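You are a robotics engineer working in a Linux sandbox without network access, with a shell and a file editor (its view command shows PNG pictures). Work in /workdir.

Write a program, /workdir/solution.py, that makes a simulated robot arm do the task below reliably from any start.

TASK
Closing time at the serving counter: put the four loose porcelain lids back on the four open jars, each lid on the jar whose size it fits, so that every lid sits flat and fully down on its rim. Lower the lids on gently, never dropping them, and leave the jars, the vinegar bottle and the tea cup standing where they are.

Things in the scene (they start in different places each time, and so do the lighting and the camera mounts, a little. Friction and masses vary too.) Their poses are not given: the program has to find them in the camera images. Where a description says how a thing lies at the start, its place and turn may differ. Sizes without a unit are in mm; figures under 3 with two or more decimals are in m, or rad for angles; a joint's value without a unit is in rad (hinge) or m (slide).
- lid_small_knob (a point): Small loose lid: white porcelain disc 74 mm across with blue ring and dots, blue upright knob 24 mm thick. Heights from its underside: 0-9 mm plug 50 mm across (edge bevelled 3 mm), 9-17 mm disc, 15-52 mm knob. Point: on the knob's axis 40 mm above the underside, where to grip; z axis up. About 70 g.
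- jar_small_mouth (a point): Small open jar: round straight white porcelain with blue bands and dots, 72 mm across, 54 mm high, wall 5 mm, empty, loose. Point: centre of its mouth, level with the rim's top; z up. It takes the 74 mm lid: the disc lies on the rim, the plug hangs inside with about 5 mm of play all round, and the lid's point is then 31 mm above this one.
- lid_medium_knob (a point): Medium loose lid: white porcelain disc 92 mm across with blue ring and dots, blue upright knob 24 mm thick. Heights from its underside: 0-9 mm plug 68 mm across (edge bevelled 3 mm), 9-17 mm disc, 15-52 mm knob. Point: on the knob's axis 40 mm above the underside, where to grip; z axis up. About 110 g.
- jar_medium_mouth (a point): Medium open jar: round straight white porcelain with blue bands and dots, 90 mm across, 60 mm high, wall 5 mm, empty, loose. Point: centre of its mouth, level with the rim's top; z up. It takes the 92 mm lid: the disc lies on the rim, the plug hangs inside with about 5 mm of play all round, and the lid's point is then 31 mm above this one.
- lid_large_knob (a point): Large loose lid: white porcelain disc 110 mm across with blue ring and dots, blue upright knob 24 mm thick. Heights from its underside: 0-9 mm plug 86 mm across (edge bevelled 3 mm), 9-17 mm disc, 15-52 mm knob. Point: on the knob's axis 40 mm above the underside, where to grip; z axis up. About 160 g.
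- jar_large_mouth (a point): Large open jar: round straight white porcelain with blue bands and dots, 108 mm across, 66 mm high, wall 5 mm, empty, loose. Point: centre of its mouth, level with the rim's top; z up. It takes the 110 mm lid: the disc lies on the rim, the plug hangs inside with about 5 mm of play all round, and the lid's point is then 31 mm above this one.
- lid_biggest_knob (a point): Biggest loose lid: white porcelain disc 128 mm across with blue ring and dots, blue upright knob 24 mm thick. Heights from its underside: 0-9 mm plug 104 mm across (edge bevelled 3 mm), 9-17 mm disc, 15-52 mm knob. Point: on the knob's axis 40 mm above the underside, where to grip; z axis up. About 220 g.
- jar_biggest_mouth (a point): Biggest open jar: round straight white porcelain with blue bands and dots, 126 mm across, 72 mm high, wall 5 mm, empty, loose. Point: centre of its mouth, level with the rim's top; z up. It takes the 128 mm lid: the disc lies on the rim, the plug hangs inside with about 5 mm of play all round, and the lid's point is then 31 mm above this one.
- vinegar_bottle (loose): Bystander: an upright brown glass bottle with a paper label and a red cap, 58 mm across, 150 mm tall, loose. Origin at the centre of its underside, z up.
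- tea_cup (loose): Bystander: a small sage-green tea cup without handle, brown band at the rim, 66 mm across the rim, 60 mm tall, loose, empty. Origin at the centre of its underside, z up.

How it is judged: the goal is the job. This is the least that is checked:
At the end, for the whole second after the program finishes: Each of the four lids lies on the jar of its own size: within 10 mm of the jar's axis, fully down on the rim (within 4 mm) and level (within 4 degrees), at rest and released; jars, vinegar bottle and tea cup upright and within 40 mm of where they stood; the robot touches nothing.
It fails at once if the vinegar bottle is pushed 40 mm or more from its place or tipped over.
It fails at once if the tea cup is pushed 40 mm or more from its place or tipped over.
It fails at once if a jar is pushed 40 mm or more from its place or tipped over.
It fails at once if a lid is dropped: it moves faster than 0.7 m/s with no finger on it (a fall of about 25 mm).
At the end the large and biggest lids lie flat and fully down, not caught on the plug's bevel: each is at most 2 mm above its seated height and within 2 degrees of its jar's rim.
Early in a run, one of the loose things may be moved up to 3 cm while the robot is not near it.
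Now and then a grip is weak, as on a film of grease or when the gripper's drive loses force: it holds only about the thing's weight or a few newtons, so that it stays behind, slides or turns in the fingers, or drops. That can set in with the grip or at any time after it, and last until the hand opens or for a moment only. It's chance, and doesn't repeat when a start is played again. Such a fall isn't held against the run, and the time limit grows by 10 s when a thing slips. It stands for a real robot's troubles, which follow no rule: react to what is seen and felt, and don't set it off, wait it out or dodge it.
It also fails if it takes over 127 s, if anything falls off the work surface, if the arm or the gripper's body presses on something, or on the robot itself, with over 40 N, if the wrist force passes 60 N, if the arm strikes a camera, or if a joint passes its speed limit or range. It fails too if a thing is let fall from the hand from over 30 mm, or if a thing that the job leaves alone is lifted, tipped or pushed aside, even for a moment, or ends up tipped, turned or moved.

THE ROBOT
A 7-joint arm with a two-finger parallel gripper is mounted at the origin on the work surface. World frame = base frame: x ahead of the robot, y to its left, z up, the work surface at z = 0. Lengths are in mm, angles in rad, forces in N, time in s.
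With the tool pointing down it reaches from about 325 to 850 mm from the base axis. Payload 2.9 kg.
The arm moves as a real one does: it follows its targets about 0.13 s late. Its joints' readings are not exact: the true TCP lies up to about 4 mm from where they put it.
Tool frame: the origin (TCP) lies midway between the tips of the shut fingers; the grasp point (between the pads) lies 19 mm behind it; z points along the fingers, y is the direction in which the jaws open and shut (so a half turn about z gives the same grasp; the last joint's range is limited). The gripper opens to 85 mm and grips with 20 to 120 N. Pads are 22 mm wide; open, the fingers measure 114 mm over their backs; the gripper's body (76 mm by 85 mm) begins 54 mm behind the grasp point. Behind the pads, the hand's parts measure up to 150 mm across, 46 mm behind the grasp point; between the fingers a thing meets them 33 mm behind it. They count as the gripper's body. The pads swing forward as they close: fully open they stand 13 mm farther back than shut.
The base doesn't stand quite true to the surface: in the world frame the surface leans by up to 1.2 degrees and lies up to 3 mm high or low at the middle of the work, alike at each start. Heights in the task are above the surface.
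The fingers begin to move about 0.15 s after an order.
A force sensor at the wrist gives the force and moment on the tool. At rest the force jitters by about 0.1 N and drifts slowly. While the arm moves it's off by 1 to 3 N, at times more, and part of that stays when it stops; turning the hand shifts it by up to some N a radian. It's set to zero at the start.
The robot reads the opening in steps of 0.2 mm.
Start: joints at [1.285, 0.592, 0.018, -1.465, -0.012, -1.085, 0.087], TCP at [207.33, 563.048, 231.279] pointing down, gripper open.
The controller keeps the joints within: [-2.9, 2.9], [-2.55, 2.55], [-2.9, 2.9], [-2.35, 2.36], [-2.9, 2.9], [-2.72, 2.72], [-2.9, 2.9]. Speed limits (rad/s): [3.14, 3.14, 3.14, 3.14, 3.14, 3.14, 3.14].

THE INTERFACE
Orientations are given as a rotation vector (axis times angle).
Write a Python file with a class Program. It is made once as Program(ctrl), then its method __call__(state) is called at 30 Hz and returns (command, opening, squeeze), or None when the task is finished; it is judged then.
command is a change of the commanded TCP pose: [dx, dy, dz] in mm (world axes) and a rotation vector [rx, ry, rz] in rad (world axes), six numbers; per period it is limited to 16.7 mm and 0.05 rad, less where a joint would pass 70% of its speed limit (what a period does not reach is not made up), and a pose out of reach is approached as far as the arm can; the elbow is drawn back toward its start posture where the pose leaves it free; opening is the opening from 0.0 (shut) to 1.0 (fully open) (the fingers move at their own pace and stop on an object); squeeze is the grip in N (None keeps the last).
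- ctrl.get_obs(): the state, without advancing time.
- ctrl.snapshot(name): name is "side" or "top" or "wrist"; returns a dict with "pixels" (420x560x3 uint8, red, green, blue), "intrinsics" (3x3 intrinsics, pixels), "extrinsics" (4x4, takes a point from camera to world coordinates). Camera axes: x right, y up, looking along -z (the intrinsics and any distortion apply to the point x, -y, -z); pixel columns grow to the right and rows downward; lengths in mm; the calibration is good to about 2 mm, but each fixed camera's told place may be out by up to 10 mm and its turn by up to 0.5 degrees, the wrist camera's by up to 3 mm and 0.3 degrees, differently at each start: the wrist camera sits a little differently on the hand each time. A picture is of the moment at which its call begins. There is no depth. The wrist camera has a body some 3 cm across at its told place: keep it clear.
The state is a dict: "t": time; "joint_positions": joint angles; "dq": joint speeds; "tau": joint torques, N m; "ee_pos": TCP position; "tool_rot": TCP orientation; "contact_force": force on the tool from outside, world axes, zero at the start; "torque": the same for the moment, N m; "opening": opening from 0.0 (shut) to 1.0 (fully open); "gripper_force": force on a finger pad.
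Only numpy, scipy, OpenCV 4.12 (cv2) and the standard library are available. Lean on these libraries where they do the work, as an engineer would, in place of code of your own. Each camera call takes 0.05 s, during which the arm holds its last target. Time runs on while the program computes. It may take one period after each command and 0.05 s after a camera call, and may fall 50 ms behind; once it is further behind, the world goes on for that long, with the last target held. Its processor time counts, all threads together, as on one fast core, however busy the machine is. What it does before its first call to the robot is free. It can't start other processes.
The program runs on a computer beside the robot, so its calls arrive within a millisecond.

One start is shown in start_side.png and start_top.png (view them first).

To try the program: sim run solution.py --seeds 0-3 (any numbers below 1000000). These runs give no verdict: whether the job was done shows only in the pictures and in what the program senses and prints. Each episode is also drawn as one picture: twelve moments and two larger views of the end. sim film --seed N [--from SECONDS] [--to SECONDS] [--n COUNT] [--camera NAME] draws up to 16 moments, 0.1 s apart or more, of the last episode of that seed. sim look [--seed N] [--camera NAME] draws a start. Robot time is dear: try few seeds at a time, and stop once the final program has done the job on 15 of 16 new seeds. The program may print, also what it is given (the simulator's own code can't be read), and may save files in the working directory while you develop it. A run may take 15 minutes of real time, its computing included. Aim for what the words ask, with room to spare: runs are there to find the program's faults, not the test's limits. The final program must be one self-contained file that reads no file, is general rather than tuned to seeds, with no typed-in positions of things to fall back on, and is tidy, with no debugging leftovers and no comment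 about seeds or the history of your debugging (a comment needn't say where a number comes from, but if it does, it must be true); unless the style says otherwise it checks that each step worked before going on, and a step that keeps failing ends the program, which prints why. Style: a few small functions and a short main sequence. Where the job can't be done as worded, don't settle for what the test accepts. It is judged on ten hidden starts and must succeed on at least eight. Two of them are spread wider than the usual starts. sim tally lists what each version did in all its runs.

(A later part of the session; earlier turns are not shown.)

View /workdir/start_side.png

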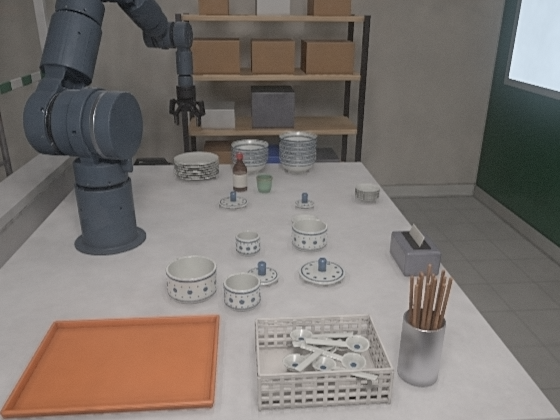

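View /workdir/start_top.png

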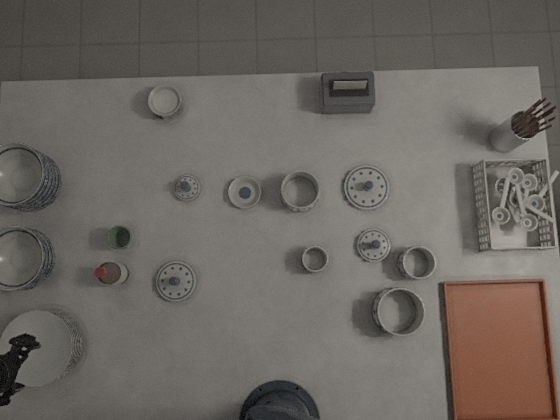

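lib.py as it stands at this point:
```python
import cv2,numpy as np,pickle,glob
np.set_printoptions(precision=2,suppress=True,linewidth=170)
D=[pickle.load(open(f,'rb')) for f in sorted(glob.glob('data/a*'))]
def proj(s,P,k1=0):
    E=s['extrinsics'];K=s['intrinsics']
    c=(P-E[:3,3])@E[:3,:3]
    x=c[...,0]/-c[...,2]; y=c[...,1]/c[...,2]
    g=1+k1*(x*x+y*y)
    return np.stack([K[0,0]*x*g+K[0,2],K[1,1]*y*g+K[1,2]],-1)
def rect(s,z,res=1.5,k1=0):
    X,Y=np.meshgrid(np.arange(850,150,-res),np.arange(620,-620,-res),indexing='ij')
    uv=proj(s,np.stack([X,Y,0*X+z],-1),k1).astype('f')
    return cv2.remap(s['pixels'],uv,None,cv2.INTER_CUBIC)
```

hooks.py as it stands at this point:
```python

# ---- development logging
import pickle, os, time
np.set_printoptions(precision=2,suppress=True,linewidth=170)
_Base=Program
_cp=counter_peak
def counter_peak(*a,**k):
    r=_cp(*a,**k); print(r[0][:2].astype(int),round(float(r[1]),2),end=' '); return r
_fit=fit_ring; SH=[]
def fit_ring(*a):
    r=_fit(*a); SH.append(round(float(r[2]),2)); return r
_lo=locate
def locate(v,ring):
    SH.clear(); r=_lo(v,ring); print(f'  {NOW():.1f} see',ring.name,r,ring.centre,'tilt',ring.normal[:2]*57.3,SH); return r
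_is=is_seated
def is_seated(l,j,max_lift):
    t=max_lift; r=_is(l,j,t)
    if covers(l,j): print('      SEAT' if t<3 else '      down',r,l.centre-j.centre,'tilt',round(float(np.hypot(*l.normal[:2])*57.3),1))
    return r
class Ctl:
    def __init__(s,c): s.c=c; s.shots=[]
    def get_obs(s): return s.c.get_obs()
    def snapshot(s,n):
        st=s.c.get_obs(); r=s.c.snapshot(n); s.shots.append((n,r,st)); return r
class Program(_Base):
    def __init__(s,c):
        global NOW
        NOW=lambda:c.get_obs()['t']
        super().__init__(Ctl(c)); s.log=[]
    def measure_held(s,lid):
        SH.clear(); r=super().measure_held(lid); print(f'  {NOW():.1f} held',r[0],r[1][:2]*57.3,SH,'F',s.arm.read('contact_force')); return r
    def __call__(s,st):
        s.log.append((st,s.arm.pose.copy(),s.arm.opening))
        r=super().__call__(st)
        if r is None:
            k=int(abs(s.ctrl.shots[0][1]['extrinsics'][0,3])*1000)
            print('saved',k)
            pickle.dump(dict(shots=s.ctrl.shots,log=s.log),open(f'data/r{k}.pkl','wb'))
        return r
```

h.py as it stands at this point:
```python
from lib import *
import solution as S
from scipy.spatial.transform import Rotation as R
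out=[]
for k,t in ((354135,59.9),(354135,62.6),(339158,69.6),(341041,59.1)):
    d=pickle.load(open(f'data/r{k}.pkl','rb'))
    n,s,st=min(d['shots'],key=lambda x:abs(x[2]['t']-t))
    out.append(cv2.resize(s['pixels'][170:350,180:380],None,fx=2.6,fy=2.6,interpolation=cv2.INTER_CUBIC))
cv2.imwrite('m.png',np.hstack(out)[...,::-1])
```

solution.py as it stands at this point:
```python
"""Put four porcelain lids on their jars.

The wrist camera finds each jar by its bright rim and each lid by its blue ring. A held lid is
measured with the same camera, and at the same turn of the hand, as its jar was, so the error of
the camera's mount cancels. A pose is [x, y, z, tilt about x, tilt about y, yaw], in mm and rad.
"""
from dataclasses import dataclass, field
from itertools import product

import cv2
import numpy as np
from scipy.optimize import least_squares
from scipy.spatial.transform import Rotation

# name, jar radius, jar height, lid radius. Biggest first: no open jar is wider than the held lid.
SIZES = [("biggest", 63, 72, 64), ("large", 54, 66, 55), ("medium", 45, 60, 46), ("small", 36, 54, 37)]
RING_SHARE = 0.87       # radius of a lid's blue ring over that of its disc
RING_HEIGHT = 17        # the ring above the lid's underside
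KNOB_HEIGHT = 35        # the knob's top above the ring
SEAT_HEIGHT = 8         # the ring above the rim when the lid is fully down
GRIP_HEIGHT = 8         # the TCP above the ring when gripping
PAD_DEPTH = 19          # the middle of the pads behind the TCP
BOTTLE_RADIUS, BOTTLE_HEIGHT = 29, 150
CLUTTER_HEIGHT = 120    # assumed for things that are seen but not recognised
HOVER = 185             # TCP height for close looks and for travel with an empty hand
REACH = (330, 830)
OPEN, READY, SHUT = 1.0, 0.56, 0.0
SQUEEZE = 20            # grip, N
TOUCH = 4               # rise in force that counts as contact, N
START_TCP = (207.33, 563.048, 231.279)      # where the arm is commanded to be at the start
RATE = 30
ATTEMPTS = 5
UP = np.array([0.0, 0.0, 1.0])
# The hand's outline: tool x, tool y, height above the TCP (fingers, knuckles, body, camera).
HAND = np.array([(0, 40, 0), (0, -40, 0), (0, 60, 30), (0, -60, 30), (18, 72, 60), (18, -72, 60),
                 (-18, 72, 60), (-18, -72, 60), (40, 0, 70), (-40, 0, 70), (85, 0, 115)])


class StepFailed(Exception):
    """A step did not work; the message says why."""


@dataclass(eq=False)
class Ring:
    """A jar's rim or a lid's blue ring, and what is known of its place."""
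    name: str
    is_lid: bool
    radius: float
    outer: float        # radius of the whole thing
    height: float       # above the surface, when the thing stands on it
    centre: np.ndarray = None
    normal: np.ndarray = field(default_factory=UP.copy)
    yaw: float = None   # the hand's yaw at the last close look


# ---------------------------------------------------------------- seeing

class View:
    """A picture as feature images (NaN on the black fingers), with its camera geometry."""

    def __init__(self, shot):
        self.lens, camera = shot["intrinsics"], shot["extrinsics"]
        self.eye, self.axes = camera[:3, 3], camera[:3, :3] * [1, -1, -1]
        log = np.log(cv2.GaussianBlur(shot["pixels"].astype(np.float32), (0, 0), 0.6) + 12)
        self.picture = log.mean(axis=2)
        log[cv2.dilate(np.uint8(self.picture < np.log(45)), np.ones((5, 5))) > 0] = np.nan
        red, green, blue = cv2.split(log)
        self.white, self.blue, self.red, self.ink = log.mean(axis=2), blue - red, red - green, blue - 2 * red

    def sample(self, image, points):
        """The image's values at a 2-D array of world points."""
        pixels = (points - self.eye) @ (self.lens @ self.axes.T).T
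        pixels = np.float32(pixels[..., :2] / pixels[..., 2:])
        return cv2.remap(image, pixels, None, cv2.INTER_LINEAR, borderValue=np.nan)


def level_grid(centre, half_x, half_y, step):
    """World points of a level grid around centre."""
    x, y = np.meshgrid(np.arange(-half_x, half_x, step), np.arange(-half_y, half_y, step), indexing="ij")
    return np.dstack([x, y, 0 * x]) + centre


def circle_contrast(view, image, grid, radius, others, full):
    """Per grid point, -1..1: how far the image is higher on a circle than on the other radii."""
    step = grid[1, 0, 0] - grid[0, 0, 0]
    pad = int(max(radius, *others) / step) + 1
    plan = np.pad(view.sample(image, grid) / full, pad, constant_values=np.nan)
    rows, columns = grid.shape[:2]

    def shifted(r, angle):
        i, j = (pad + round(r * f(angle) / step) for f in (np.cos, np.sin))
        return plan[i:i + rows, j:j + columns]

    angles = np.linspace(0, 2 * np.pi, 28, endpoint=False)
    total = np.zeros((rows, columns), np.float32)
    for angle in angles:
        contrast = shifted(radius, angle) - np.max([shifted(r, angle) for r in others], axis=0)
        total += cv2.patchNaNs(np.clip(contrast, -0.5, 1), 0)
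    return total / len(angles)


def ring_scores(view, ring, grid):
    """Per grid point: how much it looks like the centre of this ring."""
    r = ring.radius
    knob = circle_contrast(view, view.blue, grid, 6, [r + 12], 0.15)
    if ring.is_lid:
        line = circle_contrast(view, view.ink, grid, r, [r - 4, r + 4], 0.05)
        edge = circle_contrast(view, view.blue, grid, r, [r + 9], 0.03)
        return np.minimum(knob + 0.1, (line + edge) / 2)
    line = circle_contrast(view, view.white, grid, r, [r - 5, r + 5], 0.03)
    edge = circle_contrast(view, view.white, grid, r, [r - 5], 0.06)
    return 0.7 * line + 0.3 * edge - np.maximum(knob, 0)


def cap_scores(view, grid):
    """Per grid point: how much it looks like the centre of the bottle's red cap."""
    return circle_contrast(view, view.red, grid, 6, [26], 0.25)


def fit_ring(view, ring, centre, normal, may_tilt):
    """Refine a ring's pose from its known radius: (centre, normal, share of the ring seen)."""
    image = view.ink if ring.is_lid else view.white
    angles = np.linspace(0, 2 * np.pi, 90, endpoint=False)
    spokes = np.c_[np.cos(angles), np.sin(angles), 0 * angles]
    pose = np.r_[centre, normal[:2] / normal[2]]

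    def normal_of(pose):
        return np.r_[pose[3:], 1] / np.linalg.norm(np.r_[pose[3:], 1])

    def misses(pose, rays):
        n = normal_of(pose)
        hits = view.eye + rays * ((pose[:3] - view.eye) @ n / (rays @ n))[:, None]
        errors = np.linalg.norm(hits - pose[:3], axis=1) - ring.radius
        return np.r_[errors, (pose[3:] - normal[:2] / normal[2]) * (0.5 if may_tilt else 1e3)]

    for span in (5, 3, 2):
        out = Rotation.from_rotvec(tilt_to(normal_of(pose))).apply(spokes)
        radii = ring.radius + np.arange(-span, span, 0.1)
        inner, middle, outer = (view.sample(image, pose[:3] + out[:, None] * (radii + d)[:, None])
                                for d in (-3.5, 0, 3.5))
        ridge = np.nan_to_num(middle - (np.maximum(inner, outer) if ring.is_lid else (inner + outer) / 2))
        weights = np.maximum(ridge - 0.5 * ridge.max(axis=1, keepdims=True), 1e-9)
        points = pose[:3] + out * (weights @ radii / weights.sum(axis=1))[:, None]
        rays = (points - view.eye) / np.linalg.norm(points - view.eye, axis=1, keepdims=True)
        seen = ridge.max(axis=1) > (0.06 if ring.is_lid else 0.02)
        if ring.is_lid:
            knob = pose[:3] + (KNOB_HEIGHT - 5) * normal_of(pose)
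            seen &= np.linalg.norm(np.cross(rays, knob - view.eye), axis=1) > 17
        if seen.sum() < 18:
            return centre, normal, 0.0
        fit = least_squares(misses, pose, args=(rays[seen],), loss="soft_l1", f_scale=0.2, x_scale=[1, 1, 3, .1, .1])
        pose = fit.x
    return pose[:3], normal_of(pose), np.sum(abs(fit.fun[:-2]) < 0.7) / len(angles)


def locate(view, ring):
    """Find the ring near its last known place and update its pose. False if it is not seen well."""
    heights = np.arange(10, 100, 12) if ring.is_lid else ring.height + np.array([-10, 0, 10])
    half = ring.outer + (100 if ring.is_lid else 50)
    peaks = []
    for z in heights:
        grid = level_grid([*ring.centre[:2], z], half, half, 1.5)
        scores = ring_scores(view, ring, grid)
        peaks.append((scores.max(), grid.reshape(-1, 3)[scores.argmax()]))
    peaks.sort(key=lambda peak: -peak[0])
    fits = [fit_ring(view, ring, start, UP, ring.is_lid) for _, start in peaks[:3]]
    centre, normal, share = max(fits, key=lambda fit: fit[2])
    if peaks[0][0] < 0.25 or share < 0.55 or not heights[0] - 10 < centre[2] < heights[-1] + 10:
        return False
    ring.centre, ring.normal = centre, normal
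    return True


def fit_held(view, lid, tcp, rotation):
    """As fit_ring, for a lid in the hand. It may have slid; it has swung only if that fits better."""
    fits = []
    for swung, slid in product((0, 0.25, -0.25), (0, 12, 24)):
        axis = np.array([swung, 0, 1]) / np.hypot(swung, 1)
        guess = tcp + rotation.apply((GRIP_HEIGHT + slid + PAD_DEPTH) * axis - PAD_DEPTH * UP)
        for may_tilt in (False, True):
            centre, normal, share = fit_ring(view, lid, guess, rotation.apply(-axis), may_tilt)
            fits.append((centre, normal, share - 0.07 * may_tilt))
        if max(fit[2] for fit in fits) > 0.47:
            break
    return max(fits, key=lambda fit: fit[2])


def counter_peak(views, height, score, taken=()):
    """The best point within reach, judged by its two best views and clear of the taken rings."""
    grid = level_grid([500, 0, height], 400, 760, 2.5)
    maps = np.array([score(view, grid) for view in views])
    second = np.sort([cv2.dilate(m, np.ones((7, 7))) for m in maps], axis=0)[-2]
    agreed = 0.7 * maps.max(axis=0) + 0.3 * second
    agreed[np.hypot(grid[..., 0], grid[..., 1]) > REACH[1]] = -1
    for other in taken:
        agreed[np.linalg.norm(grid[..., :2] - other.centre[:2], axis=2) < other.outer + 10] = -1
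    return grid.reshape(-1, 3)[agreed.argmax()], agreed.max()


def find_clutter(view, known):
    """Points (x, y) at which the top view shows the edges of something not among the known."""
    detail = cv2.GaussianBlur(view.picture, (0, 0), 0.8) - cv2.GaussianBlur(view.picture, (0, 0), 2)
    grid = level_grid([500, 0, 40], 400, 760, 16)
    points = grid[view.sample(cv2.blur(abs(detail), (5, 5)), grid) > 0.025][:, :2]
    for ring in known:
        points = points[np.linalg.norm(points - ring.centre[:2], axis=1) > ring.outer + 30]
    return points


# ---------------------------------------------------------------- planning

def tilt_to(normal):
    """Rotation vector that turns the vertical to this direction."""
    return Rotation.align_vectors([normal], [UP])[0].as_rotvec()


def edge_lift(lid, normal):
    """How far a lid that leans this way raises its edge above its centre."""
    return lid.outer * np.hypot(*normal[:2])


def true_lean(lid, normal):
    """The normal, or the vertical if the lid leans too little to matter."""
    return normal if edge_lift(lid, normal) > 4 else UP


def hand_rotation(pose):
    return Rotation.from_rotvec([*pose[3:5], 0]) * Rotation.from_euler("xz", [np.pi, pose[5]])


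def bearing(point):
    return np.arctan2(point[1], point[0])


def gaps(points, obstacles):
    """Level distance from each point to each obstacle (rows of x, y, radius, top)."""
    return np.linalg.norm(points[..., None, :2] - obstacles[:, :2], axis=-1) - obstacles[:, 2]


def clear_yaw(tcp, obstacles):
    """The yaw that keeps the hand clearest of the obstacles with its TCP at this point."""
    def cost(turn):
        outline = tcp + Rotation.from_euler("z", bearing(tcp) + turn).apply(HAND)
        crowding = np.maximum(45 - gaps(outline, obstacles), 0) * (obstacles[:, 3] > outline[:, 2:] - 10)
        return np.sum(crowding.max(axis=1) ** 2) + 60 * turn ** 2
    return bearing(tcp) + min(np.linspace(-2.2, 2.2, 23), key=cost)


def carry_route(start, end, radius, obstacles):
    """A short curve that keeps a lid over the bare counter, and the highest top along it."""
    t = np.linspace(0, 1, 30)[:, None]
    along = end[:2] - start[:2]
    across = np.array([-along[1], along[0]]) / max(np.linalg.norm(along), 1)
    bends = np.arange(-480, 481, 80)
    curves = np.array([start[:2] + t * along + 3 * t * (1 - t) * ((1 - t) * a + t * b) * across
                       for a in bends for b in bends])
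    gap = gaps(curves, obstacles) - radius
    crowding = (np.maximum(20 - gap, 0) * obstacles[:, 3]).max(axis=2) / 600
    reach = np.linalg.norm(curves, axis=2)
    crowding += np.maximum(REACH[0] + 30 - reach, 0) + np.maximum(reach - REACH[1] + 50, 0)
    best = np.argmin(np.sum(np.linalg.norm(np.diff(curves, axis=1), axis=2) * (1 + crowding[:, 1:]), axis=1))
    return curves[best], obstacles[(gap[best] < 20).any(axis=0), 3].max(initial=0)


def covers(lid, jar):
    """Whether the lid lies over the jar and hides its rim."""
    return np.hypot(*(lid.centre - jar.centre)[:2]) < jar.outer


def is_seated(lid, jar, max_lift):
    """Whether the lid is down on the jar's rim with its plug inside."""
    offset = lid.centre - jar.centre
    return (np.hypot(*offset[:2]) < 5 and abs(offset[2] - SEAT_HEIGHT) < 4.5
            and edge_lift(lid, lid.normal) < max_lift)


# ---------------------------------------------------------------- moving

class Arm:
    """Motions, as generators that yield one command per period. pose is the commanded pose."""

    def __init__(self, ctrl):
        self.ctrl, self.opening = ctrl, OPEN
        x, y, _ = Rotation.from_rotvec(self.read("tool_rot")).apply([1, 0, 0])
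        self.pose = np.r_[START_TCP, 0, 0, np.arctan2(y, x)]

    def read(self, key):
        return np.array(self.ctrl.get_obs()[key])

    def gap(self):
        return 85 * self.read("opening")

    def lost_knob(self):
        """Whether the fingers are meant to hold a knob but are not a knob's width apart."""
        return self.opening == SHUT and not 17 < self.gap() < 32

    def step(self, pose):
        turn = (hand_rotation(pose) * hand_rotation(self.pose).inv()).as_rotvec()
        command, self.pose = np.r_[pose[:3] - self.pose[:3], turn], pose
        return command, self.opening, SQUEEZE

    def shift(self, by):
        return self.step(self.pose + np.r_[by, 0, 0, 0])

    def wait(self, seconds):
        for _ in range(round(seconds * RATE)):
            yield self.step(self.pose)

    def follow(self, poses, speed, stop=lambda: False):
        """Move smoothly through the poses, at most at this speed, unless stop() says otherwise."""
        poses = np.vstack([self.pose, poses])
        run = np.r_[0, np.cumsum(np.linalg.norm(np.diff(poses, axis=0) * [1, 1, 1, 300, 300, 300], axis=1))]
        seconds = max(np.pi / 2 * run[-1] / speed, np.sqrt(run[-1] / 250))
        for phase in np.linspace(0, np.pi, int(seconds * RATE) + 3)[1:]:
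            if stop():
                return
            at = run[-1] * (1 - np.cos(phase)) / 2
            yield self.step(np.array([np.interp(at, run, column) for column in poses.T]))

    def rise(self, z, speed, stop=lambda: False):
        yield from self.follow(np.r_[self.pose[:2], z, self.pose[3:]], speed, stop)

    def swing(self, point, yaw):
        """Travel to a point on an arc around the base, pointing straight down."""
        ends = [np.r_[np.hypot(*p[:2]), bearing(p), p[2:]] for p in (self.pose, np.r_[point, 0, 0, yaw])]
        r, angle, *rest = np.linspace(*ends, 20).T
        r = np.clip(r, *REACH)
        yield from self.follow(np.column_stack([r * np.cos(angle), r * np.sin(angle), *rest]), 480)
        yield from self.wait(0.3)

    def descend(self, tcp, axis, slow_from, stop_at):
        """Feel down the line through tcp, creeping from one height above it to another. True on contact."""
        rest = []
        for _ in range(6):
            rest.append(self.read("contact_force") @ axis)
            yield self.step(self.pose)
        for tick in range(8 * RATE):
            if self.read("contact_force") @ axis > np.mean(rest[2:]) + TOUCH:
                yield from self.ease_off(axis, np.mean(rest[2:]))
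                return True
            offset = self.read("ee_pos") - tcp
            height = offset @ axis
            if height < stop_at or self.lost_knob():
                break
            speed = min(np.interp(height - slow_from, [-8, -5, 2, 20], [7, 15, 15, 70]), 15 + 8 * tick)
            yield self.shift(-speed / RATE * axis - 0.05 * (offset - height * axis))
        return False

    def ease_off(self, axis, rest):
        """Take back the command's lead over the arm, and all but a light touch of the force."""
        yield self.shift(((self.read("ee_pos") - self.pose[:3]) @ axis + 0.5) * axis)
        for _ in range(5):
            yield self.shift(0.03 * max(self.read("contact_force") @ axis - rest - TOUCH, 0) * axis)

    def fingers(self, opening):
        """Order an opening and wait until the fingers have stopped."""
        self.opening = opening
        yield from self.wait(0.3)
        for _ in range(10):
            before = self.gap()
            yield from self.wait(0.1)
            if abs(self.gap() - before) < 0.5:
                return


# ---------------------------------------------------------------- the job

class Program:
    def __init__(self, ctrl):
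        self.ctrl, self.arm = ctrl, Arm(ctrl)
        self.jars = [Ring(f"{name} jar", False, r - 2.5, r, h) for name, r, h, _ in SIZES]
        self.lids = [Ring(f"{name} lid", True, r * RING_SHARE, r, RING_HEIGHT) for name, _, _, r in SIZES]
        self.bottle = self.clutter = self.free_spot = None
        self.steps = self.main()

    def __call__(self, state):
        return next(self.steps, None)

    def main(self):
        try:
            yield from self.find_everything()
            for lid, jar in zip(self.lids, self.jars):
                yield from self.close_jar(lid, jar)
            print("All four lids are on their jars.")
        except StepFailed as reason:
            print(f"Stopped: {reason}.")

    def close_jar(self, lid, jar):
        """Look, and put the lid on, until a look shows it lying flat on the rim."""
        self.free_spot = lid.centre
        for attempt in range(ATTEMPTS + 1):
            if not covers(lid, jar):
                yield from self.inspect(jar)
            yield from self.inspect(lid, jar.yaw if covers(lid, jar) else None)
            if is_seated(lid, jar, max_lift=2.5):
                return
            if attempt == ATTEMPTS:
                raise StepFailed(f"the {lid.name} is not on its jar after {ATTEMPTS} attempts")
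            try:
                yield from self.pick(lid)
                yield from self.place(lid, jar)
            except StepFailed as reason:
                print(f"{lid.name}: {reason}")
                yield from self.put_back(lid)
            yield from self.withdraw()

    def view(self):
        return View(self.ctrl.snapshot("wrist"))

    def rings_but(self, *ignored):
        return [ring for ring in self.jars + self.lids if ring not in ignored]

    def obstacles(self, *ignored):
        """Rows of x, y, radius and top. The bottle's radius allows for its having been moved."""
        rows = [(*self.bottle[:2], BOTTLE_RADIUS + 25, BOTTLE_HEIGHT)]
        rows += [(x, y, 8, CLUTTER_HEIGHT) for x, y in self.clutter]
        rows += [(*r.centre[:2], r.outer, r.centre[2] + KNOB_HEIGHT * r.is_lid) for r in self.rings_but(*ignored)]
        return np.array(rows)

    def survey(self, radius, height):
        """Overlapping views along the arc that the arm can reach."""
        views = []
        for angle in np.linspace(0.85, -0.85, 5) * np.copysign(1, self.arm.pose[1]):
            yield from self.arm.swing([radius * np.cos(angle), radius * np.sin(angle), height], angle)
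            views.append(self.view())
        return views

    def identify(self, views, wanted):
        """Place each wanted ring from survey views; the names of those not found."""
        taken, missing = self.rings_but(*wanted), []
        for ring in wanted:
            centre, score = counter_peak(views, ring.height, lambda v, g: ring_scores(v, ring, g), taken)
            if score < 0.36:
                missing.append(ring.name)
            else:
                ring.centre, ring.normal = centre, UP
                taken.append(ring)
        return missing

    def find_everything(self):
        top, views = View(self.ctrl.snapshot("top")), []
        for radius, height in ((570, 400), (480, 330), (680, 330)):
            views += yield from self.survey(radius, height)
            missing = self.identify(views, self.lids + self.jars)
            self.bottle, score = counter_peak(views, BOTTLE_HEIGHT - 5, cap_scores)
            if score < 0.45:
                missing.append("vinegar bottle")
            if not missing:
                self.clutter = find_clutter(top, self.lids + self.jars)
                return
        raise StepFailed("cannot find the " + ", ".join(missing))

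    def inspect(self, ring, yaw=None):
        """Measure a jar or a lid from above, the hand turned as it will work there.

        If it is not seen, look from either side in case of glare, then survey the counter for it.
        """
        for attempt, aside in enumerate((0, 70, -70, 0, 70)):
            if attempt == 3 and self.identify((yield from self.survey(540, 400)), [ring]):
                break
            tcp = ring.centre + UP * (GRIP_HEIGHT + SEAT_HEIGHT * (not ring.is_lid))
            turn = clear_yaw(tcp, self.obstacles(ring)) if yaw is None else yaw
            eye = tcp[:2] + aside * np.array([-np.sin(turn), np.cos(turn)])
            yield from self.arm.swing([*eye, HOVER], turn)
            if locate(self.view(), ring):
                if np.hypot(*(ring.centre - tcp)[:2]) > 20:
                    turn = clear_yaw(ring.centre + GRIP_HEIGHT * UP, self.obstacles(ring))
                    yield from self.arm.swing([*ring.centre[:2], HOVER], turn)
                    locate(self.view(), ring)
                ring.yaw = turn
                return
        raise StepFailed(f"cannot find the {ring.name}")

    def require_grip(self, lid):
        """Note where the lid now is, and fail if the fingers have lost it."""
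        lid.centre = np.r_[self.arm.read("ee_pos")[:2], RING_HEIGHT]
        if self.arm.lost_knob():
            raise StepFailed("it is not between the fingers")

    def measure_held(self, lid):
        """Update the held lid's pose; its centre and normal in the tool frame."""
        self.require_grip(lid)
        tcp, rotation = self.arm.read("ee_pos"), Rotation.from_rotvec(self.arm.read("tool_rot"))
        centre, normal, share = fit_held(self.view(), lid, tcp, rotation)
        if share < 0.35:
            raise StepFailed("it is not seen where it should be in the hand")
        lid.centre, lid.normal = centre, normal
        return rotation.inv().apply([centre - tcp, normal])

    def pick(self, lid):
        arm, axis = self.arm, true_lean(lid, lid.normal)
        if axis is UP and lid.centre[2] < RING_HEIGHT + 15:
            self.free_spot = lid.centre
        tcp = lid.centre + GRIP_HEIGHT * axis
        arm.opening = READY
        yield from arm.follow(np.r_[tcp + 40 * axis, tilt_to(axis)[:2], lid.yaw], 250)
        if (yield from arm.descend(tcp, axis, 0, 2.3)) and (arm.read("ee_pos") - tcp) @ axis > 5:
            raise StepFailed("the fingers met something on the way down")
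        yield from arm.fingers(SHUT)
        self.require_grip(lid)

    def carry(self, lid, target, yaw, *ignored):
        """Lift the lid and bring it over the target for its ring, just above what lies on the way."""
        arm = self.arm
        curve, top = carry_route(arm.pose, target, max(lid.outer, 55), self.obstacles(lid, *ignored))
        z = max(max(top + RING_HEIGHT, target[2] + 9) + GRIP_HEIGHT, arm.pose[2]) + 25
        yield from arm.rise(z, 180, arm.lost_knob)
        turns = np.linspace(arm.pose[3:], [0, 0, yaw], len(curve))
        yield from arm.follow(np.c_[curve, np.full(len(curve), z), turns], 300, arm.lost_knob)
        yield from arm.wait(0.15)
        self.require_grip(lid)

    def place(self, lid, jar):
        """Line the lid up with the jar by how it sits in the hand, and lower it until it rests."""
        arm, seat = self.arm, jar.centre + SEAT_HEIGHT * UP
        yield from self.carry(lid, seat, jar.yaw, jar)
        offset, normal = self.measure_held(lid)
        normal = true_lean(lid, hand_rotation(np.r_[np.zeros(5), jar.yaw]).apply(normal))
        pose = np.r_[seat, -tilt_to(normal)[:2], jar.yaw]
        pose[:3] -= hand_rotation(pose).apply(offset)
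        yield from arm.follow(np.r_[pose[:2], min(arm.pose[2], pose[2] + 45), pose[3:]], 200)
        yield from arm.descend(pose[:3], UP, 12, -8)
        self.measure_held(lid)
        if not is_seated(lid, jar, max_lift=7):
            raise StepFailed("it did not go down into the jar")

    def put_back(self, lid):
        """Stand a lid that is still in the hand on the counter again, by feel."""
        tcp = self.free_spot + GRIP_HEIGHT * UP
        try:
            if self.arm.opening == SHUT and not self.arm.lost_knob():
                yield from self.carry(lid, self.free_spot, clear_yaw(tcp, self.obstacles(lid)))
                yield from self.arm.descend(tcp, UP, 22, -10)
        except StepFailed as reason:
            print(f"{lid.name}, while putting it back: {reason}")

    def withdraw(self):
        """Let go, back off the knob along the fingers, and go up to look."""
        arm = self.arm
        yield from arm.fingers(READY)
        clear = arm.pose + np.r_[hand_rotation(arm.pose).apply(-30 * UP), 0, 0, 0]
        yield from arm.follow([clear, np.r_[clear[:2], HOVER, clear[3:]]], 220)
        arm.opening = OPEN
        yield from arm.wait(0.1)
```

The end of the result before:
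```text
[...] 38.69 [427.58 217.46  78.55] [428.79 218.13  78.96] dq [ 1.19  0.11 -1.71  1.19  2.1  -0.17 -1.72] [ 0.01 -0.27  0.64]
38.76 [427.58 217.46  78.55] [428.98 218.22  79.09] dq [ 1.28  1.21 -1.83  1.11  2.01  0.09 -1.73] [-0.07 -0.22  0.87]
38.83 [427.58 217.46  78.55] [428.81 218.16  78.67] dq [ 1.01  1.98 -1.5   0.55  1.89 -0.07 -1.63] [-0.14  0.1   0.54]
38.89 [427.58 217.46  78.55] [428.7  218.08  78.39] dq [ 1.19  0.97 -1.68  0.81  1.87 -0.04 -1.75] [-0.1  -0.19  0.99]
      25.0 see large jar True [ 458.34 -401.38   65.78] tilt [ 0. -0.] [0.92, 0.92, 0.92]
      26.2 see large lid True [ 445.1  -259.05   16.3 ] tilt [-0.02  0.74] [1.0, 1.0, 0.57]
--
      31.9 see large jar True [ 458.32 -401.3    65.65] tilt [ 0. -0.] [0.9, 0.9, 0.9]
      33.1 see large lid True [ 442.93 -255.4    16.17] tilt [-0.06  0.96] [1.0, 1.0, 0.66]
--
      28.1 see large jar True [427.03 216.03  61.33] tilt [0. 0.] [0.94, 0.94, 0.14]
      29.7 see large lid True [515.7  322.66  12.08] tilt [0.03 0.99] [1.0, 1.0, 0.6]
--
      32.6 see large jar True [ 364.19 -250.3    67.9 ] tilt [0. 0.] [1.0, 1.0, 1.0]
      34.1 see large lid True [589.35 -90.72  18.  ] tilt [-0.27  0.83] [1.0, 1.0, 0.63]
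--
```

```bash
cd /workdir; python3 - <<'E'
s=open('solution.py').read()
def rep(a,b):
    global s
    assert s.count(a)==1,a
    s=s.replace(a,b)
rep('''        x, y, _ = Rotation.from_rotvec(self.read("tool_rot")).apply([1, 0, 0])
        self.pose = np.r_[START_TCP, 0, 0, np.arctan2(y, x)]
''','''        self.pose = np.r_[START_TCP, 0, 0, self.actual_pose(near_yaw=0)[5]]
''')
rep('''    def gap(self):''','''    def actual_pose(self, near_yaw):
        rotation = Rotation.from_rotvec(self.read("tool_rot"))
        tilt = tilt_to(rotation.apply(-UP))
        yaw = bearing((Rotation.from_rotvec(-tilt) * rotation).apply([1, 0, 0]))
        return np.r_[self.read("ee_pos"), tilt[:2], np.unwrap([near_yaw, yaw])[1]]

    def is_astray(self):
        return np.linalg.norm((self.actual_pose(self.pose[5]) - self.pose) * POSE_SCALE) > 6

    def gap(self):''')
rep("np.diff(poses, axis=0) * [1, 1, 1, 300, 300, 300]","np.diff(poses, axis=0) * POSE_SCALE")
rep("UP = np.array([0.0, 0.0, 1.0])\n","UP = np.array([0.0, 0.0, 1.0])\nPOSE_SCALE = np.array([1, 1, 1, 300, 300, 300])     # weighs a pose's angles against its lengths\n")
rep('''    def rise(self, z, speed, stop=lambda: False):
        yield from self.follow(np.r_[self.pose[:2], z, self.pose[3:]], speed, stop)
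''','''    def arrive(self, seconds):
        """Let the arm catch up, and make up for whatever a limit has cut from the commands."""
        yield from self.wait(seconds)
        if self.is_astray():
            yield from self.wait(0.5)
        if self.is_astray():
            goal, self.pose = self.pose, self.actual_pose(self.pose[5])
            yield from self.follow(goal, 100)
            yield from self.wait(0.3)
''')
rep("yield from arm.rise(z, 180, arm.lost_knob)","yield from arm.follow(np.r_[arm.pose[:2], z, arm.pose[3:]], 180, arm.lost_knob)")
rep("*rest]), 480)\n        yield from self.wait(0.3)","*rest]), 480)\n        yield from self.arrive(0.3)")
rep('''        rest = []
        for _ in range(6):
''','''        yield from self.arrive(0.2)
        rest = []
        for _ in range(3):
''')
s=s.replace("np.mean(rest[2:])","np.mean(rest)")
rep("0.05 * (offset - height * axis)","0.08 * (offset - height * axis)")
rep('''    fits = [fit_ring(view, ring, start, UP, ring.is_lid) for _, start in peaks[:3]]
    centre, normal, share = max(fits, key=lambda fit: fit[2])
''','''    fits = [fit_ring(view, ring, start, UP, False) for _, start in peaks[:3]]
    if ring.is_lid:     # a circle looks alike at two tilts, so start level and favour the lesser tilt
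        fits = [fit_ring(view, ring, level[0], UP, True) for level in fits]
    centre, normal, share = max(fits, key=lambda fit: fit[2] - 0.4 * np.hypot(*fit[1][:2]))
''')
rep('''def true_lean(lid, normal):
    """The normal, or the vertical if the lid leans too little to matter."""
    return normal if edge_lift(lid, normal) > 4 else UP
''','''def lean_to_match(lid, normal):
    """The tilt (about x and y) by which the hand follows a lid's lean: none if it is slight."""
    if edge_lift(lid, normal) < 4:
        return np.zeros(2)
    tilt = tilt_to(normal)[:2]
    return tilt * min(1, MAX_TILT / np.linalg.norm(tilt))
''')
rep("REACH = (330, 830)\n","REACH = (330, 830)\nMAX_TILT = 0.25         # of the hand, rad\n")
rep('''        arm, axis = self.arm, true_lean(lid, lid.normal)
        if axis is UP and lid.centre[2] < RING_HEIGHT + 15:
            self.free_spot = lid.centre
        tcp = lid.centre + GRIP_HEIGHT * axis
''','''        """Come down along the knob and grip it."""
        arm, tilt = self.arm, lean_to_match(lid, lid.normal)
        if not tilt.any() and lid.centre[2] < RING_HEIGHT + 15:
            self.free_spot = lid.centre
        axis = Rotation.from_rotvec([*tilt, 0]).apply(UP)
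        tcp = lid.centre + GRIP_HEIGHT * axis
''')
rep("tilt_to(axis)[:2], lid.yaw]","tilt, lid.yaw]")
a=s.index("    def place(");b=s.index("    def put_back")
s=s[:a]+'''    def set_down(self, lid, seat, yaw):
        """Line the lid up with its seat by how it sits in the hand, and lower it until it rests."""
        arm = self.arm
        offset, normal = self.measure_held(lid)
        tilt = lean_to_match(lid, hand_rotation([0, 0, 0, 0, 0, yaw]).apply(normal))
        pose = np.r_[seat, -tilt, yaw]
        pose[:3] -= hand_rotation(pose).apply(offset)
        yield from arm.follow(np.r_[pose[:2], min(arm.pose[2], pose[2] + 45), pose[3:]], 200)
        yield from arm.descend(pose[:3], UP, slow_from=12, stop_at=-8)

    def place(self, lid, jar):
        """Carry the lid to its jar and seat it, with a second try if it stays high."""
        seat = jar.centre + SEAT_HEIGHT * UP
        for _ in range(2):
            yield from self.carry(lid, seat, jar.yaw, jar)
            yield from self.set_down(lid, seat, jar.yaw)
            self.measure_held(lid)
            if is_seated(lid, jar, max_lift=7):
                return
        raise StepFailed("it did not go down into the jar")

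'''+s[b:]
rep("(yield from arm.descend(tcp, axis, 0, 2.3)) and (arm.read(\"ee_pos\") - tcp) @ axis > 5:","touched and (arm.read(\"ee_pos\") - tcp) @ axis > 5:")
rep("        if touched and","        touched = yield from arm.descend(tcp, axis, slow_from=0, stop_at=2.3)\n        if touched and")
rep("descend(tcp, UP, 22, -10)","descend(tcp, UP, slow_from=22, stop_at=-10)")
rep("    across = np.array([-along[1], along[0]]) / max(np.linalg.norm(along), 1)\n    bends = np.arange(-480, 481, 80)\n",
    "    across = np.array([-along[1], along[0]]) / max(np.linalg.norm(along), 200)\n    bends = np.arange(-480, 481, 80)\n")
rep("Per grid point, -1..1: how far the image is higher on a circle than on the other radii.","Per grid point, up to 1: how far the image is higher on a circle than on the other radii.")
open('solution.py','w').write(s)
h=open('hooks.py').read()
h=h.replace("        if r is None:\n","        if r is None or (st['t']>125 and not hasattr(s,'sv')):\n            s.sv=1\n")
h=h.replace("class Ctl","""_ia=Arm.is_astray
def _ia2(s):
    r=_ia(s)
    if r: print(f'  {NOW():.1f} astray',(s.actual_pose(s.pose[5])-s.pose)*POSE_SCALE)
    return r
Arm.is_astray=_ia2
class Ctl""")
open('hooks.py','w').write(h)
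E
cat > lo.py <<'E'
from lib import *
import solution as S
from multiprocessing import Pool
def one(f):
    d=pickle.load(open(f,'rb')); o=[]
    for n,s,st in d['shots'][6:]:
        if st['opening']<.9: continue
        v=S.View(s)
        for nm,_,_,r in S.SIZES:
            j=S.Ring(nm,True,r*.87,r,17,st['ee_pos'].copy())
            if S.locate(v,j) and np.hypot(*(j.centre-st['ee_pos'])[:2])<25: o.append(f"{nm[0]}{j.centre[2]:.0f}/{np.hypot(*j.normal[:2])*57.3:.1f}")
    return f[5:11]+' '+' '.join(o)
if __name__=='__main__':
    cv2.setNumThreads(1)
    for o in Pool(4).map(one,sorted(glob.glob('data/r*'))): print(o)
E
python3 lo.py;  cat solution.py hooks.py > dev.py; time sim run dev.py --seeds 12,14,15,16 > out.txt; grep -v ' see .* True \| down True\| held ' out.txt
```

```text
r33488 b17/0.5 l60/0.5 m103/0.5 b82/0.7 b20/3.5 l13/0.7 m64/0.8 b32/0.5 l74/0.5 l14/3.8 m15/1.1 s75/1.3 l17/0.5 m68/0.5 m10/2.0 s16/1.2 s61/0.8
r33915 b21/0.8 l64/0.8 b77/0.6 b23/1.1 l18/0.6 m68/0.6 b33/1.0 l74/1.0 l13/8.6 m15/1.3 s75/1.9 l14/1.6 m65/1.7 s11/1.5 s11/2.8 s59/1.1
r34104 b13/0.4 l57/0.4 m101/0.3 b78/0.5 b20/1.1 l15/0.8 m66/0.8 b30/0.1 l72/0.1 l8/1.8 m11/0.6 s72/0.7 l10/0.7 m61/0.7 s10/1.1 s59/0.7
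r34606 b18/0.9 l62/0.9 b76/0.6 b17/3.4 l12/1.0 m63/1.0 b28/0.8 l70/0.9 s52/14.0 l15/3.8 m16/0.7 s75/0.4 l17/0.5 m67/0.5 m3/1.1 s11/0.3 s57/0.2
r35413 b16/0.8 l59/0.8 m103/0.7 b80/0.7 b23/4.4 l18/0.7 m68/0.7 b34/1.1 l75/1.2 l14/3.9 m14/0.6 s74/0.2 l18/1.0 m68/1.0 m9/4.3 s13/1.6 m22/19.6 s55/1.1 s55/0.9
r35416 b21/1.2 b82/8.7 b78/0.3 m49/2.7 b24/2.7 l18/1.4 m69/1.3 b24/3.1 l16/0.9 m66/0.8 b31/0.8 l72/0.8 l15/5.3 m18/1.9 s78/1.5 l16/1.6 m66/1.5 m6/8.4 s10/3.2 m9/1.6 s14/1.0 s62/1.5
r36153 b16/0.3 l61/0.4 b77/0.5 b25/2.6 l18/1.1 m68/1.1 b31/0.3 l72/0.4 m16/0.8 s76/1.0 l20/1.1 m70/1.2 s11/2.1 s56/1.3
r36670 b18/0.5 l61/0.5 b78/0.3 b19/1.8 l14/0.5 m65/0.4 b35/0.7 l76/0.7 l14/5.2 m16/0.7 s76/0.5 l15/0.3 m66/0.2 m11/3.6 s14/1.2 s59/0.5
r37309 b3/1.6 b20/0.8 l63/0.8 b78/0.5 b20/4.4 l15/0.1 m66/0.1 b19/4.1 l15/0.0 m66/0.1 b31/0.6 l73/0.6 l17/5.0 m15/0.9 s75/0.8 l17/0.3 m67/0.3 l16/5.3 m15/0.4 s75/0.4 l17/0.2 m67/0.2 m2/15.7 s11/0.5 m2/12.8 s64/7.2 s61/0.7
r37550 b17/0.5 l60/0.5 m104/0.3 b81/0.7 b24/4.3 l16/0.8 m67/0.8 b36/1.2 l77/1.3 l20/4.1 m19/1.9 s79/1.7 l14/0.2 m65/0.1 m10/6.6 s16/2.3 s60/1.1
r37656 b19/0.6 l62/0.6 b80/0.7 b25/1.4 l19/0.5 m69/0.5 b35/0.5 l76/0.5 l16/2.2 m18/1.1 l13/0.9 m65/1.0 s13/1.6 m7/1.2 s13/1.3 s59/0.6
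r37839 b16/0.8 l60/0.8 m103/0.9 b76/0.6 b21/2.0 l16/0.7 m67/0.7 b21/2.0 l16/1.0 m67/1.0 b33/0.7 l74/0.7 l14/3.9 m12/1.4 s73/1.4 l13/1.5 m65/1.4 s10/1.3 s9/1.1 s59/1.3
seed 12: ran (103.74 s, 2.51 s of it while the program computed)
  peaks (forces smoothed over 0.04 s; joint_speed as a share of its limit): {'wrist_N': 20.44, 'joint_speed': 0.3}
  printed:
    biggest lid: it is not between the fingers
          SEAT True [0.47 0.38 8.99] tilt 0.2
          SEAT True [ 0.48 -0.3   8.72] tilt 0.7
    medium lid: it is not between the fingers
      70.1 astray [-1.32  2.26 -5.49  0.53  1.83  0.32]
          SEAT True [1.23 1.11 8.6 ] tilt 0.3
          SEAT True [-0.06 -0.73  7.15] tilt 1.1
    All four lids are on their jars.
    saved 358688
seed 14: ran (69.03 s, 2.29 s of it while the program computed)
  peaks (forces smoothed over 0.04 s; joint_speed as a share of its limit): {'wrist_N': 25.77, 'joint_speed': 0.4}
  printed:
          SEAT True [-0.73  0.02  9.85] tilt 0.4
          SEAT True [ 1.61 -0.69  9.42] tilt 0.6
          SEAT True [-2.05 -1.18  9.16] tilt 0.5
          SEAT True [1.22 0.12 8.83] tilt 0.7
    All four lids are on their jars.
    saved 371801
seed 15: ran (76.13 s, 2.07 s of it while the program computed)
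  peaks (forces smoothed over 0.04 s; joint_speed as a share of its limit): {'wrist_N': 20.9, 'joint_speed': 0.35}
  printed:
          SEAT True [ 0.51 -0.69 10.73] tilt 0.4
          SEAT True [-0.49  0.29  9.51] tilt 0.4
          SEAT True [0.78 0.76 8.74] tilt 0.6
          SEAT True [1.01 0.03 9.76] tilt 1.1
    All four lids are on their jars.
    saved 350884
seed 16: ran (72.78 s, 2.17 s of it while the program computed)
  peaks (forces smoothed over 0.04 s; joint_speed as a share of its limit): {'wrist_N': 14.11, 'joint_speed': 0.26}
  printed:
          SEAT True [1.52 0.93 8.65] tilt 0.4
          SEAT True [ 0.58 -1.06  8.44] tilt 0.5
          SEAT True [2.47 0.98 8.55] tilt 0.4
          SEAT True [ 0.09 -1.12  7.57] tilt 0.9
    All four lids are on their jars.
    saved 349230
seed 12 drawn, picture: /workdir/pics/film_23_12.png
seed 14 drawn, picture: /workdir/pics/film_23_14.png
seed 15 drawn, picture: /workdir/pics/film_23_15.png
seed 16 drawn, picture: /workdir/pics/film_23_16.png
4 run

real	6m24.725s
user	0m0.066s
sys	0m0.031s
```

```bash
cd /workdir; python3 - <<'E'
from lib import *
for k in (358688,378392):
    L=pickle.load(open(f'data/r{k}.pkl','rb'))['log']
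    for i in range(20,len(L)):
        if L[i][2]==0 and L[i][0]['opening']*85<17<=L[i-1][0]['opening']*85: print(k,round(L[i][0]['t'],1),[round(l[0]['gripper_force']) for l in L[i-30:i:2]],L[i][0]['ee_pos'])
E
python3 - <<'E'
import re
s=open('/workdir/lo.py').read()
s=s.replace("def one","_rs=S.ring_scores; M=[]\ndef rs(*a):\n    r=_rs(*a); M.append(r.max()); return r\nS.ring_scores=rs\ndef one").replace("            if S.locate","            M.clear()\n            if S.locate").replace("/{np.hypot(*j.normal[:2])*57.3:.1f}","/{max(M):.2f}")
open('/workdir/lo.py','w').write(s)
E
python3 lo.py
```

```text
358688 18.7 [0, 0, 0, 0, 0, 20, 20, 21, 21, 21, 21, 20, 18, 13, 14] [ 598.47 -349.35   59.51]
358688 64.4 [0, 0, 0, 0, 20, 20, 20, 19, 19, 19, 19, 17, 15, 11, 8] [741.76 -30.55  59.52]
378392 29.2 [0, 0, 0, 0, 1, 20, 21, 21, 5, 5, 5, 5, 4, 3, 5] [ 442.53 -258.26   64.96]
378392 60.0 [0, 0, 0, 0, 0, 21, 21, 21, 7, 7, 7, 7, 6, 4, 6] [621.06 202.52  62.5 ]
r33488 b17/1.00 l60/1.00 m103/0.88 b82/1.00 b20/0.38 l13/1.00 m64/1.00 b32/1.00 l74/1.00 l14/0.42 m15/1.00 s75/0.98 l17/1.00 m68/1.00 m10/0.32 s16/0.97 s61/1.00
r33915 b21/1.00 l64/0.92 b77/0.88 b23/0.37 l18/1.00 m68/0.95 b33/0.99 l74/0.95 l13/0.38 m15/0.99 s75/0.92 l14/1.00 m65/0.99 s11/0.97 s11/0.94 s59/0.95
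r34104 b13/1.00 l57/1.00 m101/0.93 b78/0.95 b20/0.54 l15/1.00 m66/0.95 b30/1.00 l72/1.00 l8/0.51 m11/1.00 s72/1.00 l10/1.00 m61/1.00 s10/0.97 s59/0.97
r34606 b18/1.00 l62/1.00 b76/1.00 b17/0.49 l12/1.00 m63/1.00 b28/1.00 l70/1.00 s52/0.25 l15/0.43 m16/1.00 s75/0.97 l17/1.00 m67/1.00 m3/0.41 s11/1.00 s57/0.97
r34923 b20/1.00 l63/1.00 b78/0.91 b25/0.38 l18/1.00 m69/0.99 b35/1.00 l76/1.00 l20/0.44 m17/1.00 s76/0.91 l15/1.00 m66/0.96 m11/0.41 s14/1.00 s62/0.96
r35088 b22/1.00 l65/1.00 b84/1.00 b22/0.37 l14/1.00 m65/0.99 b32/1.00 l73/1.00 l16/0.34 m19/1.00 s78/0.95 l14/1.00 m64/0.98 s11/1.00 s59/0.99
r35413 b16/1.00 l59/1.00 m103/0.81 b80/1.00 b23/0.40 l18/1.00 m68/1.00 b34/1.00 l75/1.00 l14/0.46 m14/1.00 s74/1.00 l18/1.00 m68/1.00 m9/0.31 s13/0.95 m22/0.64 s55/1.00 s55/1.00
r35416 b21/1.00 b82/1.00 b78/1.00 m49/0.33 b24/0.58 l18/1.00 m69/1.00 b24/0.60 l16/1.00 m66/1.00 b31/1.00 l72/1.00 l15/0.49 m18/0.98 s78/0.92 l16/1.00 m66/0.95 m6/0.42 s10/0.94 m9/0.47 s14/0.95 s62/1.00
r35868 b21/1.00 l63/1.00 b21/1.00 l63/1.00 b78/0.98 b23/0.50 l18/1.00 m68/1.00 b36/1.00 l77/1.00 l20/0.46 m16/1.00 s75/0.91 l20/0.45 m16/1.00 s76/0.90 l16/1.00 m67/1.00 m9/0.48 s12/0.95 s63/0.94
r36153 b16/1.00 l61/1.00 b77/0.98 b25/0.45 l18/1.00 m68/1.00 b31/1.00 l72/1.00 m16/1.00 s76/0.90 l20/1.00 m70/1.00 s11/0.96 s56/1.00
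r36670 b18/1.00 l61/1.00 b78/1.00 b19/0.38 l14/1.00 m65/0.99 b35/1.00 l76/1.00 l14/0.33 m16/1.00 s76/0.89 l15/1.00 m66/1.00 m11/0.29 s14/0.99 s59/1.00
r37180 b20/1.00 l63/1.00 b79/1.00 b22/0.48 l17/1.00 m67/0.99 b34/1.00 l75/1.00 l18/0.50 m17/1.00 s77/0.91 l13/1.00 m64/0.98 m6/0.37 s12/1.00 s57/1.00
r37309 b3/0.32 b20/1.00 l63/1.00 b78/1.00 b20/0.56 l15/1.00 m66/1.00 b19/0.54 l15/1.00 m66/1.00 b31/1.00 l73/1.00 l17/0.54 m15/1.00 s75/0.92 l17/1.00 m67/1.00 l16/0.64 m15/1.00 s75/0.95 l17/1.00 m67/1.00 m2/0.35 s11/0.98 m2/0.72 s64/0.85 s61/0.91
r37550 b17/1.00 l60/1.00 m104/0.80 b81/1.00 b24/0.46 l16/1.00 m67/0.99 b36/1.00 l77/1.00 l20/0.40 m19/1.00 s79/0.95 l14/1.00 m65/0.95 m10/0.32 s16/0.91 s60/0.95
r37656 b19/1.00 l62/0.99 b80/0.97 b25/0.33 l19/1.00 m69/0.98 b35/0.99 l76/0.92 l16/0.39 m18/1.00 l13/1.00 m65/0.99 s13/0.97 m7/0.38 s13/0.98 s59/1.00
r37839 b16/0.99 l60/1.00 m103/0.79 b76/1.00 b21/0.55 l16/1.00 m67/1.00 b21/0.54 l16/1.00 m67/1.00 b33/1.00 l74/1.00 l14/0.48 m12/1.00 s73/0.98 l13/1.00 m65/1.00 s10/0.90 s9/0.92 s59/0.97
```

```bash
cd /workdir; python3 - <<'E'
s=open('solution.py').read()
def rep(a,b):
    global s
    assert s.count(a)==1,a
    s=s.replace(a,b)
rep('''    fits = [fit_ring(view, ring, start, UP, False) for _, start in peaks[:3]]
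''','''    needed = max(0.55 if ring.is_lid else 0.3, 0.75 * peaks[0][0])
    fits = [fit_ring(view, ring, start, UP, False) for score, start in peaks[:3] if score > needed]
    if not fits:
        return False
''')
rep("if peaks[0][0] < 0.25 or share","if share")
rep('''max_lift=2.5):
                return
''','''max_lift=2.5):
                print(f"{lid.name}: seated, {off_axis(lid, jar):.1f} mm off the jar's axis, "
                      f"{np.degrees(np.arccos(lid.normal[2])):.1f} degrees from level")
                return
''')
a=s.index("def covers");b=s.index("# ---------------------------------------------------------------- moving")
s=s[:a]+'''def off_axis(lid, jar):
    return np.hypot(*(lid.centre - jar.centre)[:2])


def covers(lid, jar):
    """Whether the lid lies over the jar and hides its rim."""
    return off_axis(lid, jar) < jar.outer


def is_seated(lid, jar, max_lift):
    """Whether the lid is down on the jar's rim with its plug inside."""
    height = lid.centre[2] - jar.centre[2] - SEAT_HEIGHT
    return off_axis(lid, jar) < 5 and abs(height) < 4.5 and edge_lift(lid, lid.normal) < max_lift


'''+s[b:]
rep("# name, jar radius, jar height, lid radius. Biggest first: no open jar is wider than the held lid.",
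    "# Name, jar radius, jar height, lid radius. Biggest first, so no open jar can swallow the held lid.")
rep('        print("All four lids are on their jars.")\n' if False else 'print("All four lids are on their jars.")','print("All four lids are on their jars.")')
open('solution.py','w').write(s)
E
(cat solution.py hooks.py inj.py; cat <<'E'
FAULTS={'large':('off',25),'medium':('cock',13)}
_Inj=Program
class Program(_Inj):
    def __call__(s,st):
        r=super().__call__(st)
        if st['t']>3.3 and s.once('bias'): print('INJECT bias'); return r[0]*0+[10,-10,5,.04,0,.02],r[1],r[2]
        return r
E
) > devA.py; sim run devA.py --seeds 14
```

```text
seed 14: ran (119.65 s, 3.33 s of it while the program computed)
  peaks (forces smoothed over 0.04 s; joint_speed as a share of its limit): {'wrist_N': 26.02, 'joint_speed': 0.4}
  printed:
    INJECT bias
      4.4 astray [ 6.72 -0.55  2.12 11.78 -2.17 10.69]
      4.9 astray [ 6.83 -0.53  5.66 11.62 -3.49 10.88]
    [ 515 -442] 0.98 [ 597 -245] 1.0 [ 437 -105] 0.93 [595 -37] 0.7 [720  10] 0.74 [ 450 -247] 0.76 [660 277] 0.87 [525 190] 0.93 [500 400] 1.0   12.0 see biggest jar True [717.28   9.74  68.6 ] tilt [-0.  0.] [0.99]
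      14.2 see biggest lid True [ 514.43 -444.01   20.22] tilt [0.13 0.68] [1.0, 1.0]
      20.9 held [-1.11  0.78  8.99] [-0. -0.] [0.72, 0.72] F [-0.23  0.66 -2.56]
      22.9 held [-1.18  0.82  8.84] [-0. -0.] [0.72, 0.72] F [0.67 1.4  6.39]
          down True [-0.98 -0.04  8.94] tilt 0.1
      24.8 see biggest lid True [716.78   9.79  78.63] tilt [-0.1   0.46] [1.0, 1.0]
          SEAT True [-0.5   0.05 10.04] tilt 0.5
    biggest lid: seated, 0.5 mm off the jar's axis, 0.5 degrees from level
      26.6 see large jar True [ 447.86 -247.15   65.37] tilt [ 0. -0.] [0.99]
      28.0 see large lid True [ 596.96 -244.51   17.35] tilt [-0.    0.48] [1.0, 1.0, 1.0, 1.0]
    INJECT ('off', 25)
      33.4 held [-0.67  0.66  8.22] [-0. -0.] [0.76, 0.76] F [-1.13  0.33 -1.51]
      35.4 held [-0.86  0.56  7.87] [-0.  0.] [0.76, 0.76] F [ 1.9  -0.28  8.22]
          down False [-0.06 -0.16 17.62] tilt 0.3
      36.6 held [-0.67  0.66  8.22] [-0. -0.] [0.76, 0.76] F [ 0.18  0.43 -0.98]
      38.6 held [-0.8   0.5   7.97] [-0.  0.] [0.76, 0.76] F [-0.29  0.42 13.51]
          down False [-0.46 -0.41 17.45] tilt 0.1
    large lid: it did not go down into the jar
      49.6 see large jar True [ 447.8  -247.19   65.35] tilt [ 0. -0.] [0.99]
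      51.0 see large lid True [ 596.91 -245.38   17.35] tilt [0.02 0.45] [1.0, 1.0, 1.0, 1.0]
    large lid: it is not between the fingers
      57.1 see large jar True [ 447.82 -247.22   65.35] tilt [ 0. -0.] [0.99]
      58.5 see large lid True [ 595.12 -246.03   17.47] tilt [-0.1   0.63] [1.0, 1.0, 1.0, 1.0]
    large lid: it is not between the fingers
      64.6 see large jar True [ 447.81 -247.19   65.41] tilt [ 0. -0.] [0.99]
      66.1 see large lid True [ 593.28 -246.65   17.44] tilt [-0.1   0.58] [1.0, 1.0, 1.0, 1.0]
      71.2 held [-0.74  0.65  8.32] [-0. -0.] [0.76, 0.76] F [-0.36  0.46 -1.35]
      73.4 held [-0.95  0.72  8.07] [-0. -0.] [0.77, 0.77] F [-0.8   0.54  0.79]
          down True [ 0.52 -0.56  8.88] tilt 0.1
      75.3 see large lid True [ 449.36 -247.89   74.82] tilt [-0.02  0.51] [1.0, 1.0, 1.0, 1.0]
          SEAT True [ 1.54 -0.7   9.42] tilt 0.5
    large lid: seated, 1.7 mm off the jar's axis, 0.5 degrees from level
      77.7 see medium jar True [658.31 272.84  54.8 ] tilt [-0.  0.] [0.99, 0.99]
      80.7 see medium lid True [ 439.47 -101.89   16.84] tilt [-0.46  0.49] [1.0, 1.0, 1.0, 1.0]
    INJECT ('cock', 13)
      88.9 held [-1.01  0.46  7.49] [-0.  0.] [0.66, 0.64] F [ 0.03  0.05 -0.56]
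      91.0 held [-0.99  0.34  7.48] [-0.  0.] [0.64, 0.64] F [1.84 1.18 7.09]
          down False [-0.06  0.01 16.97] tilt 0.3
      92.3 held [-1.    0.45  7.47] [-0.  0.] [0.64, 0.64] F [-0.45  0.11 -0.6 ]
      94.3 held [-1.06  0.29  7.46] [-0.  0.] [0.64, 0.64] F [-0.22 -0.16 10.48]
          down False [-0.76 -0.67 16.95] tilt 0.1
      96.2 see medium lid True [657.6  284.17  68.84] tilt [  1.28 -11.32] [0.38, 0.38, 1.0, 1.0]
          SEAT False [-0.71 11.33 14.04] tilt 11.4
      100.2 held [0.14 0.49 8.18] [-0. -0.] [0.66, 0.66] F [-0.63 -0.24 -0.51]
      102.9 held [0.09 0.66 8.18] [ 0. -0.] [0.64, 0.64] F [-0.1  -1.54  7.05]
          down True [ 0.43 -0.75  8.67] tilt 0.2
      104.9 see medium lid True [659.2  272.4   63.83] tilt [-0.02  0.49] [1.0, 1.0, 1.0, 1.0]
          SEAT True [ 0.9  -0.44  9.03] tilt 0.5
    medium lid: seated, 1.0 mm off the jar's axis, 0.5 degrees from level
      106.1 see small jar True [522.01 190.17  48.42] tilt [-0. -0.] [1.0, 1.0]
      107.6 see small lid True [594.93 -39.92  12.06] tilt [0.71 1.63] [1.0, 1.0, 1.0, 1.0]
      113.5 held [2.52 0.61 4.88] [-0.  0.] [0.6, 0.6] F [ 0.14 -0.1  -0.44]
      116.2 held [2.5  0.69 5.  ] [-0.  0.] [0.6, 0.61] F [-3.03  1.04 11.62]
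          down True [ 0.26 -0.12  9.27] tilt 0.1
      118.2 see small lid True [522.9  190.32  56.93] tilt [0.64 0.52] [1.0, 1.0, 1.0, 1.0]
          SEAT True [0.89 0.15 8.51] tilt 0.8
    small lid: seated, 0.9 mm off the jar's axis, 0.8 degrees from level
    All four lids are on their jars.
    saved 371801
seed 14 drawn, picture: /workdir/pics/film_24_14.png
1 run
```

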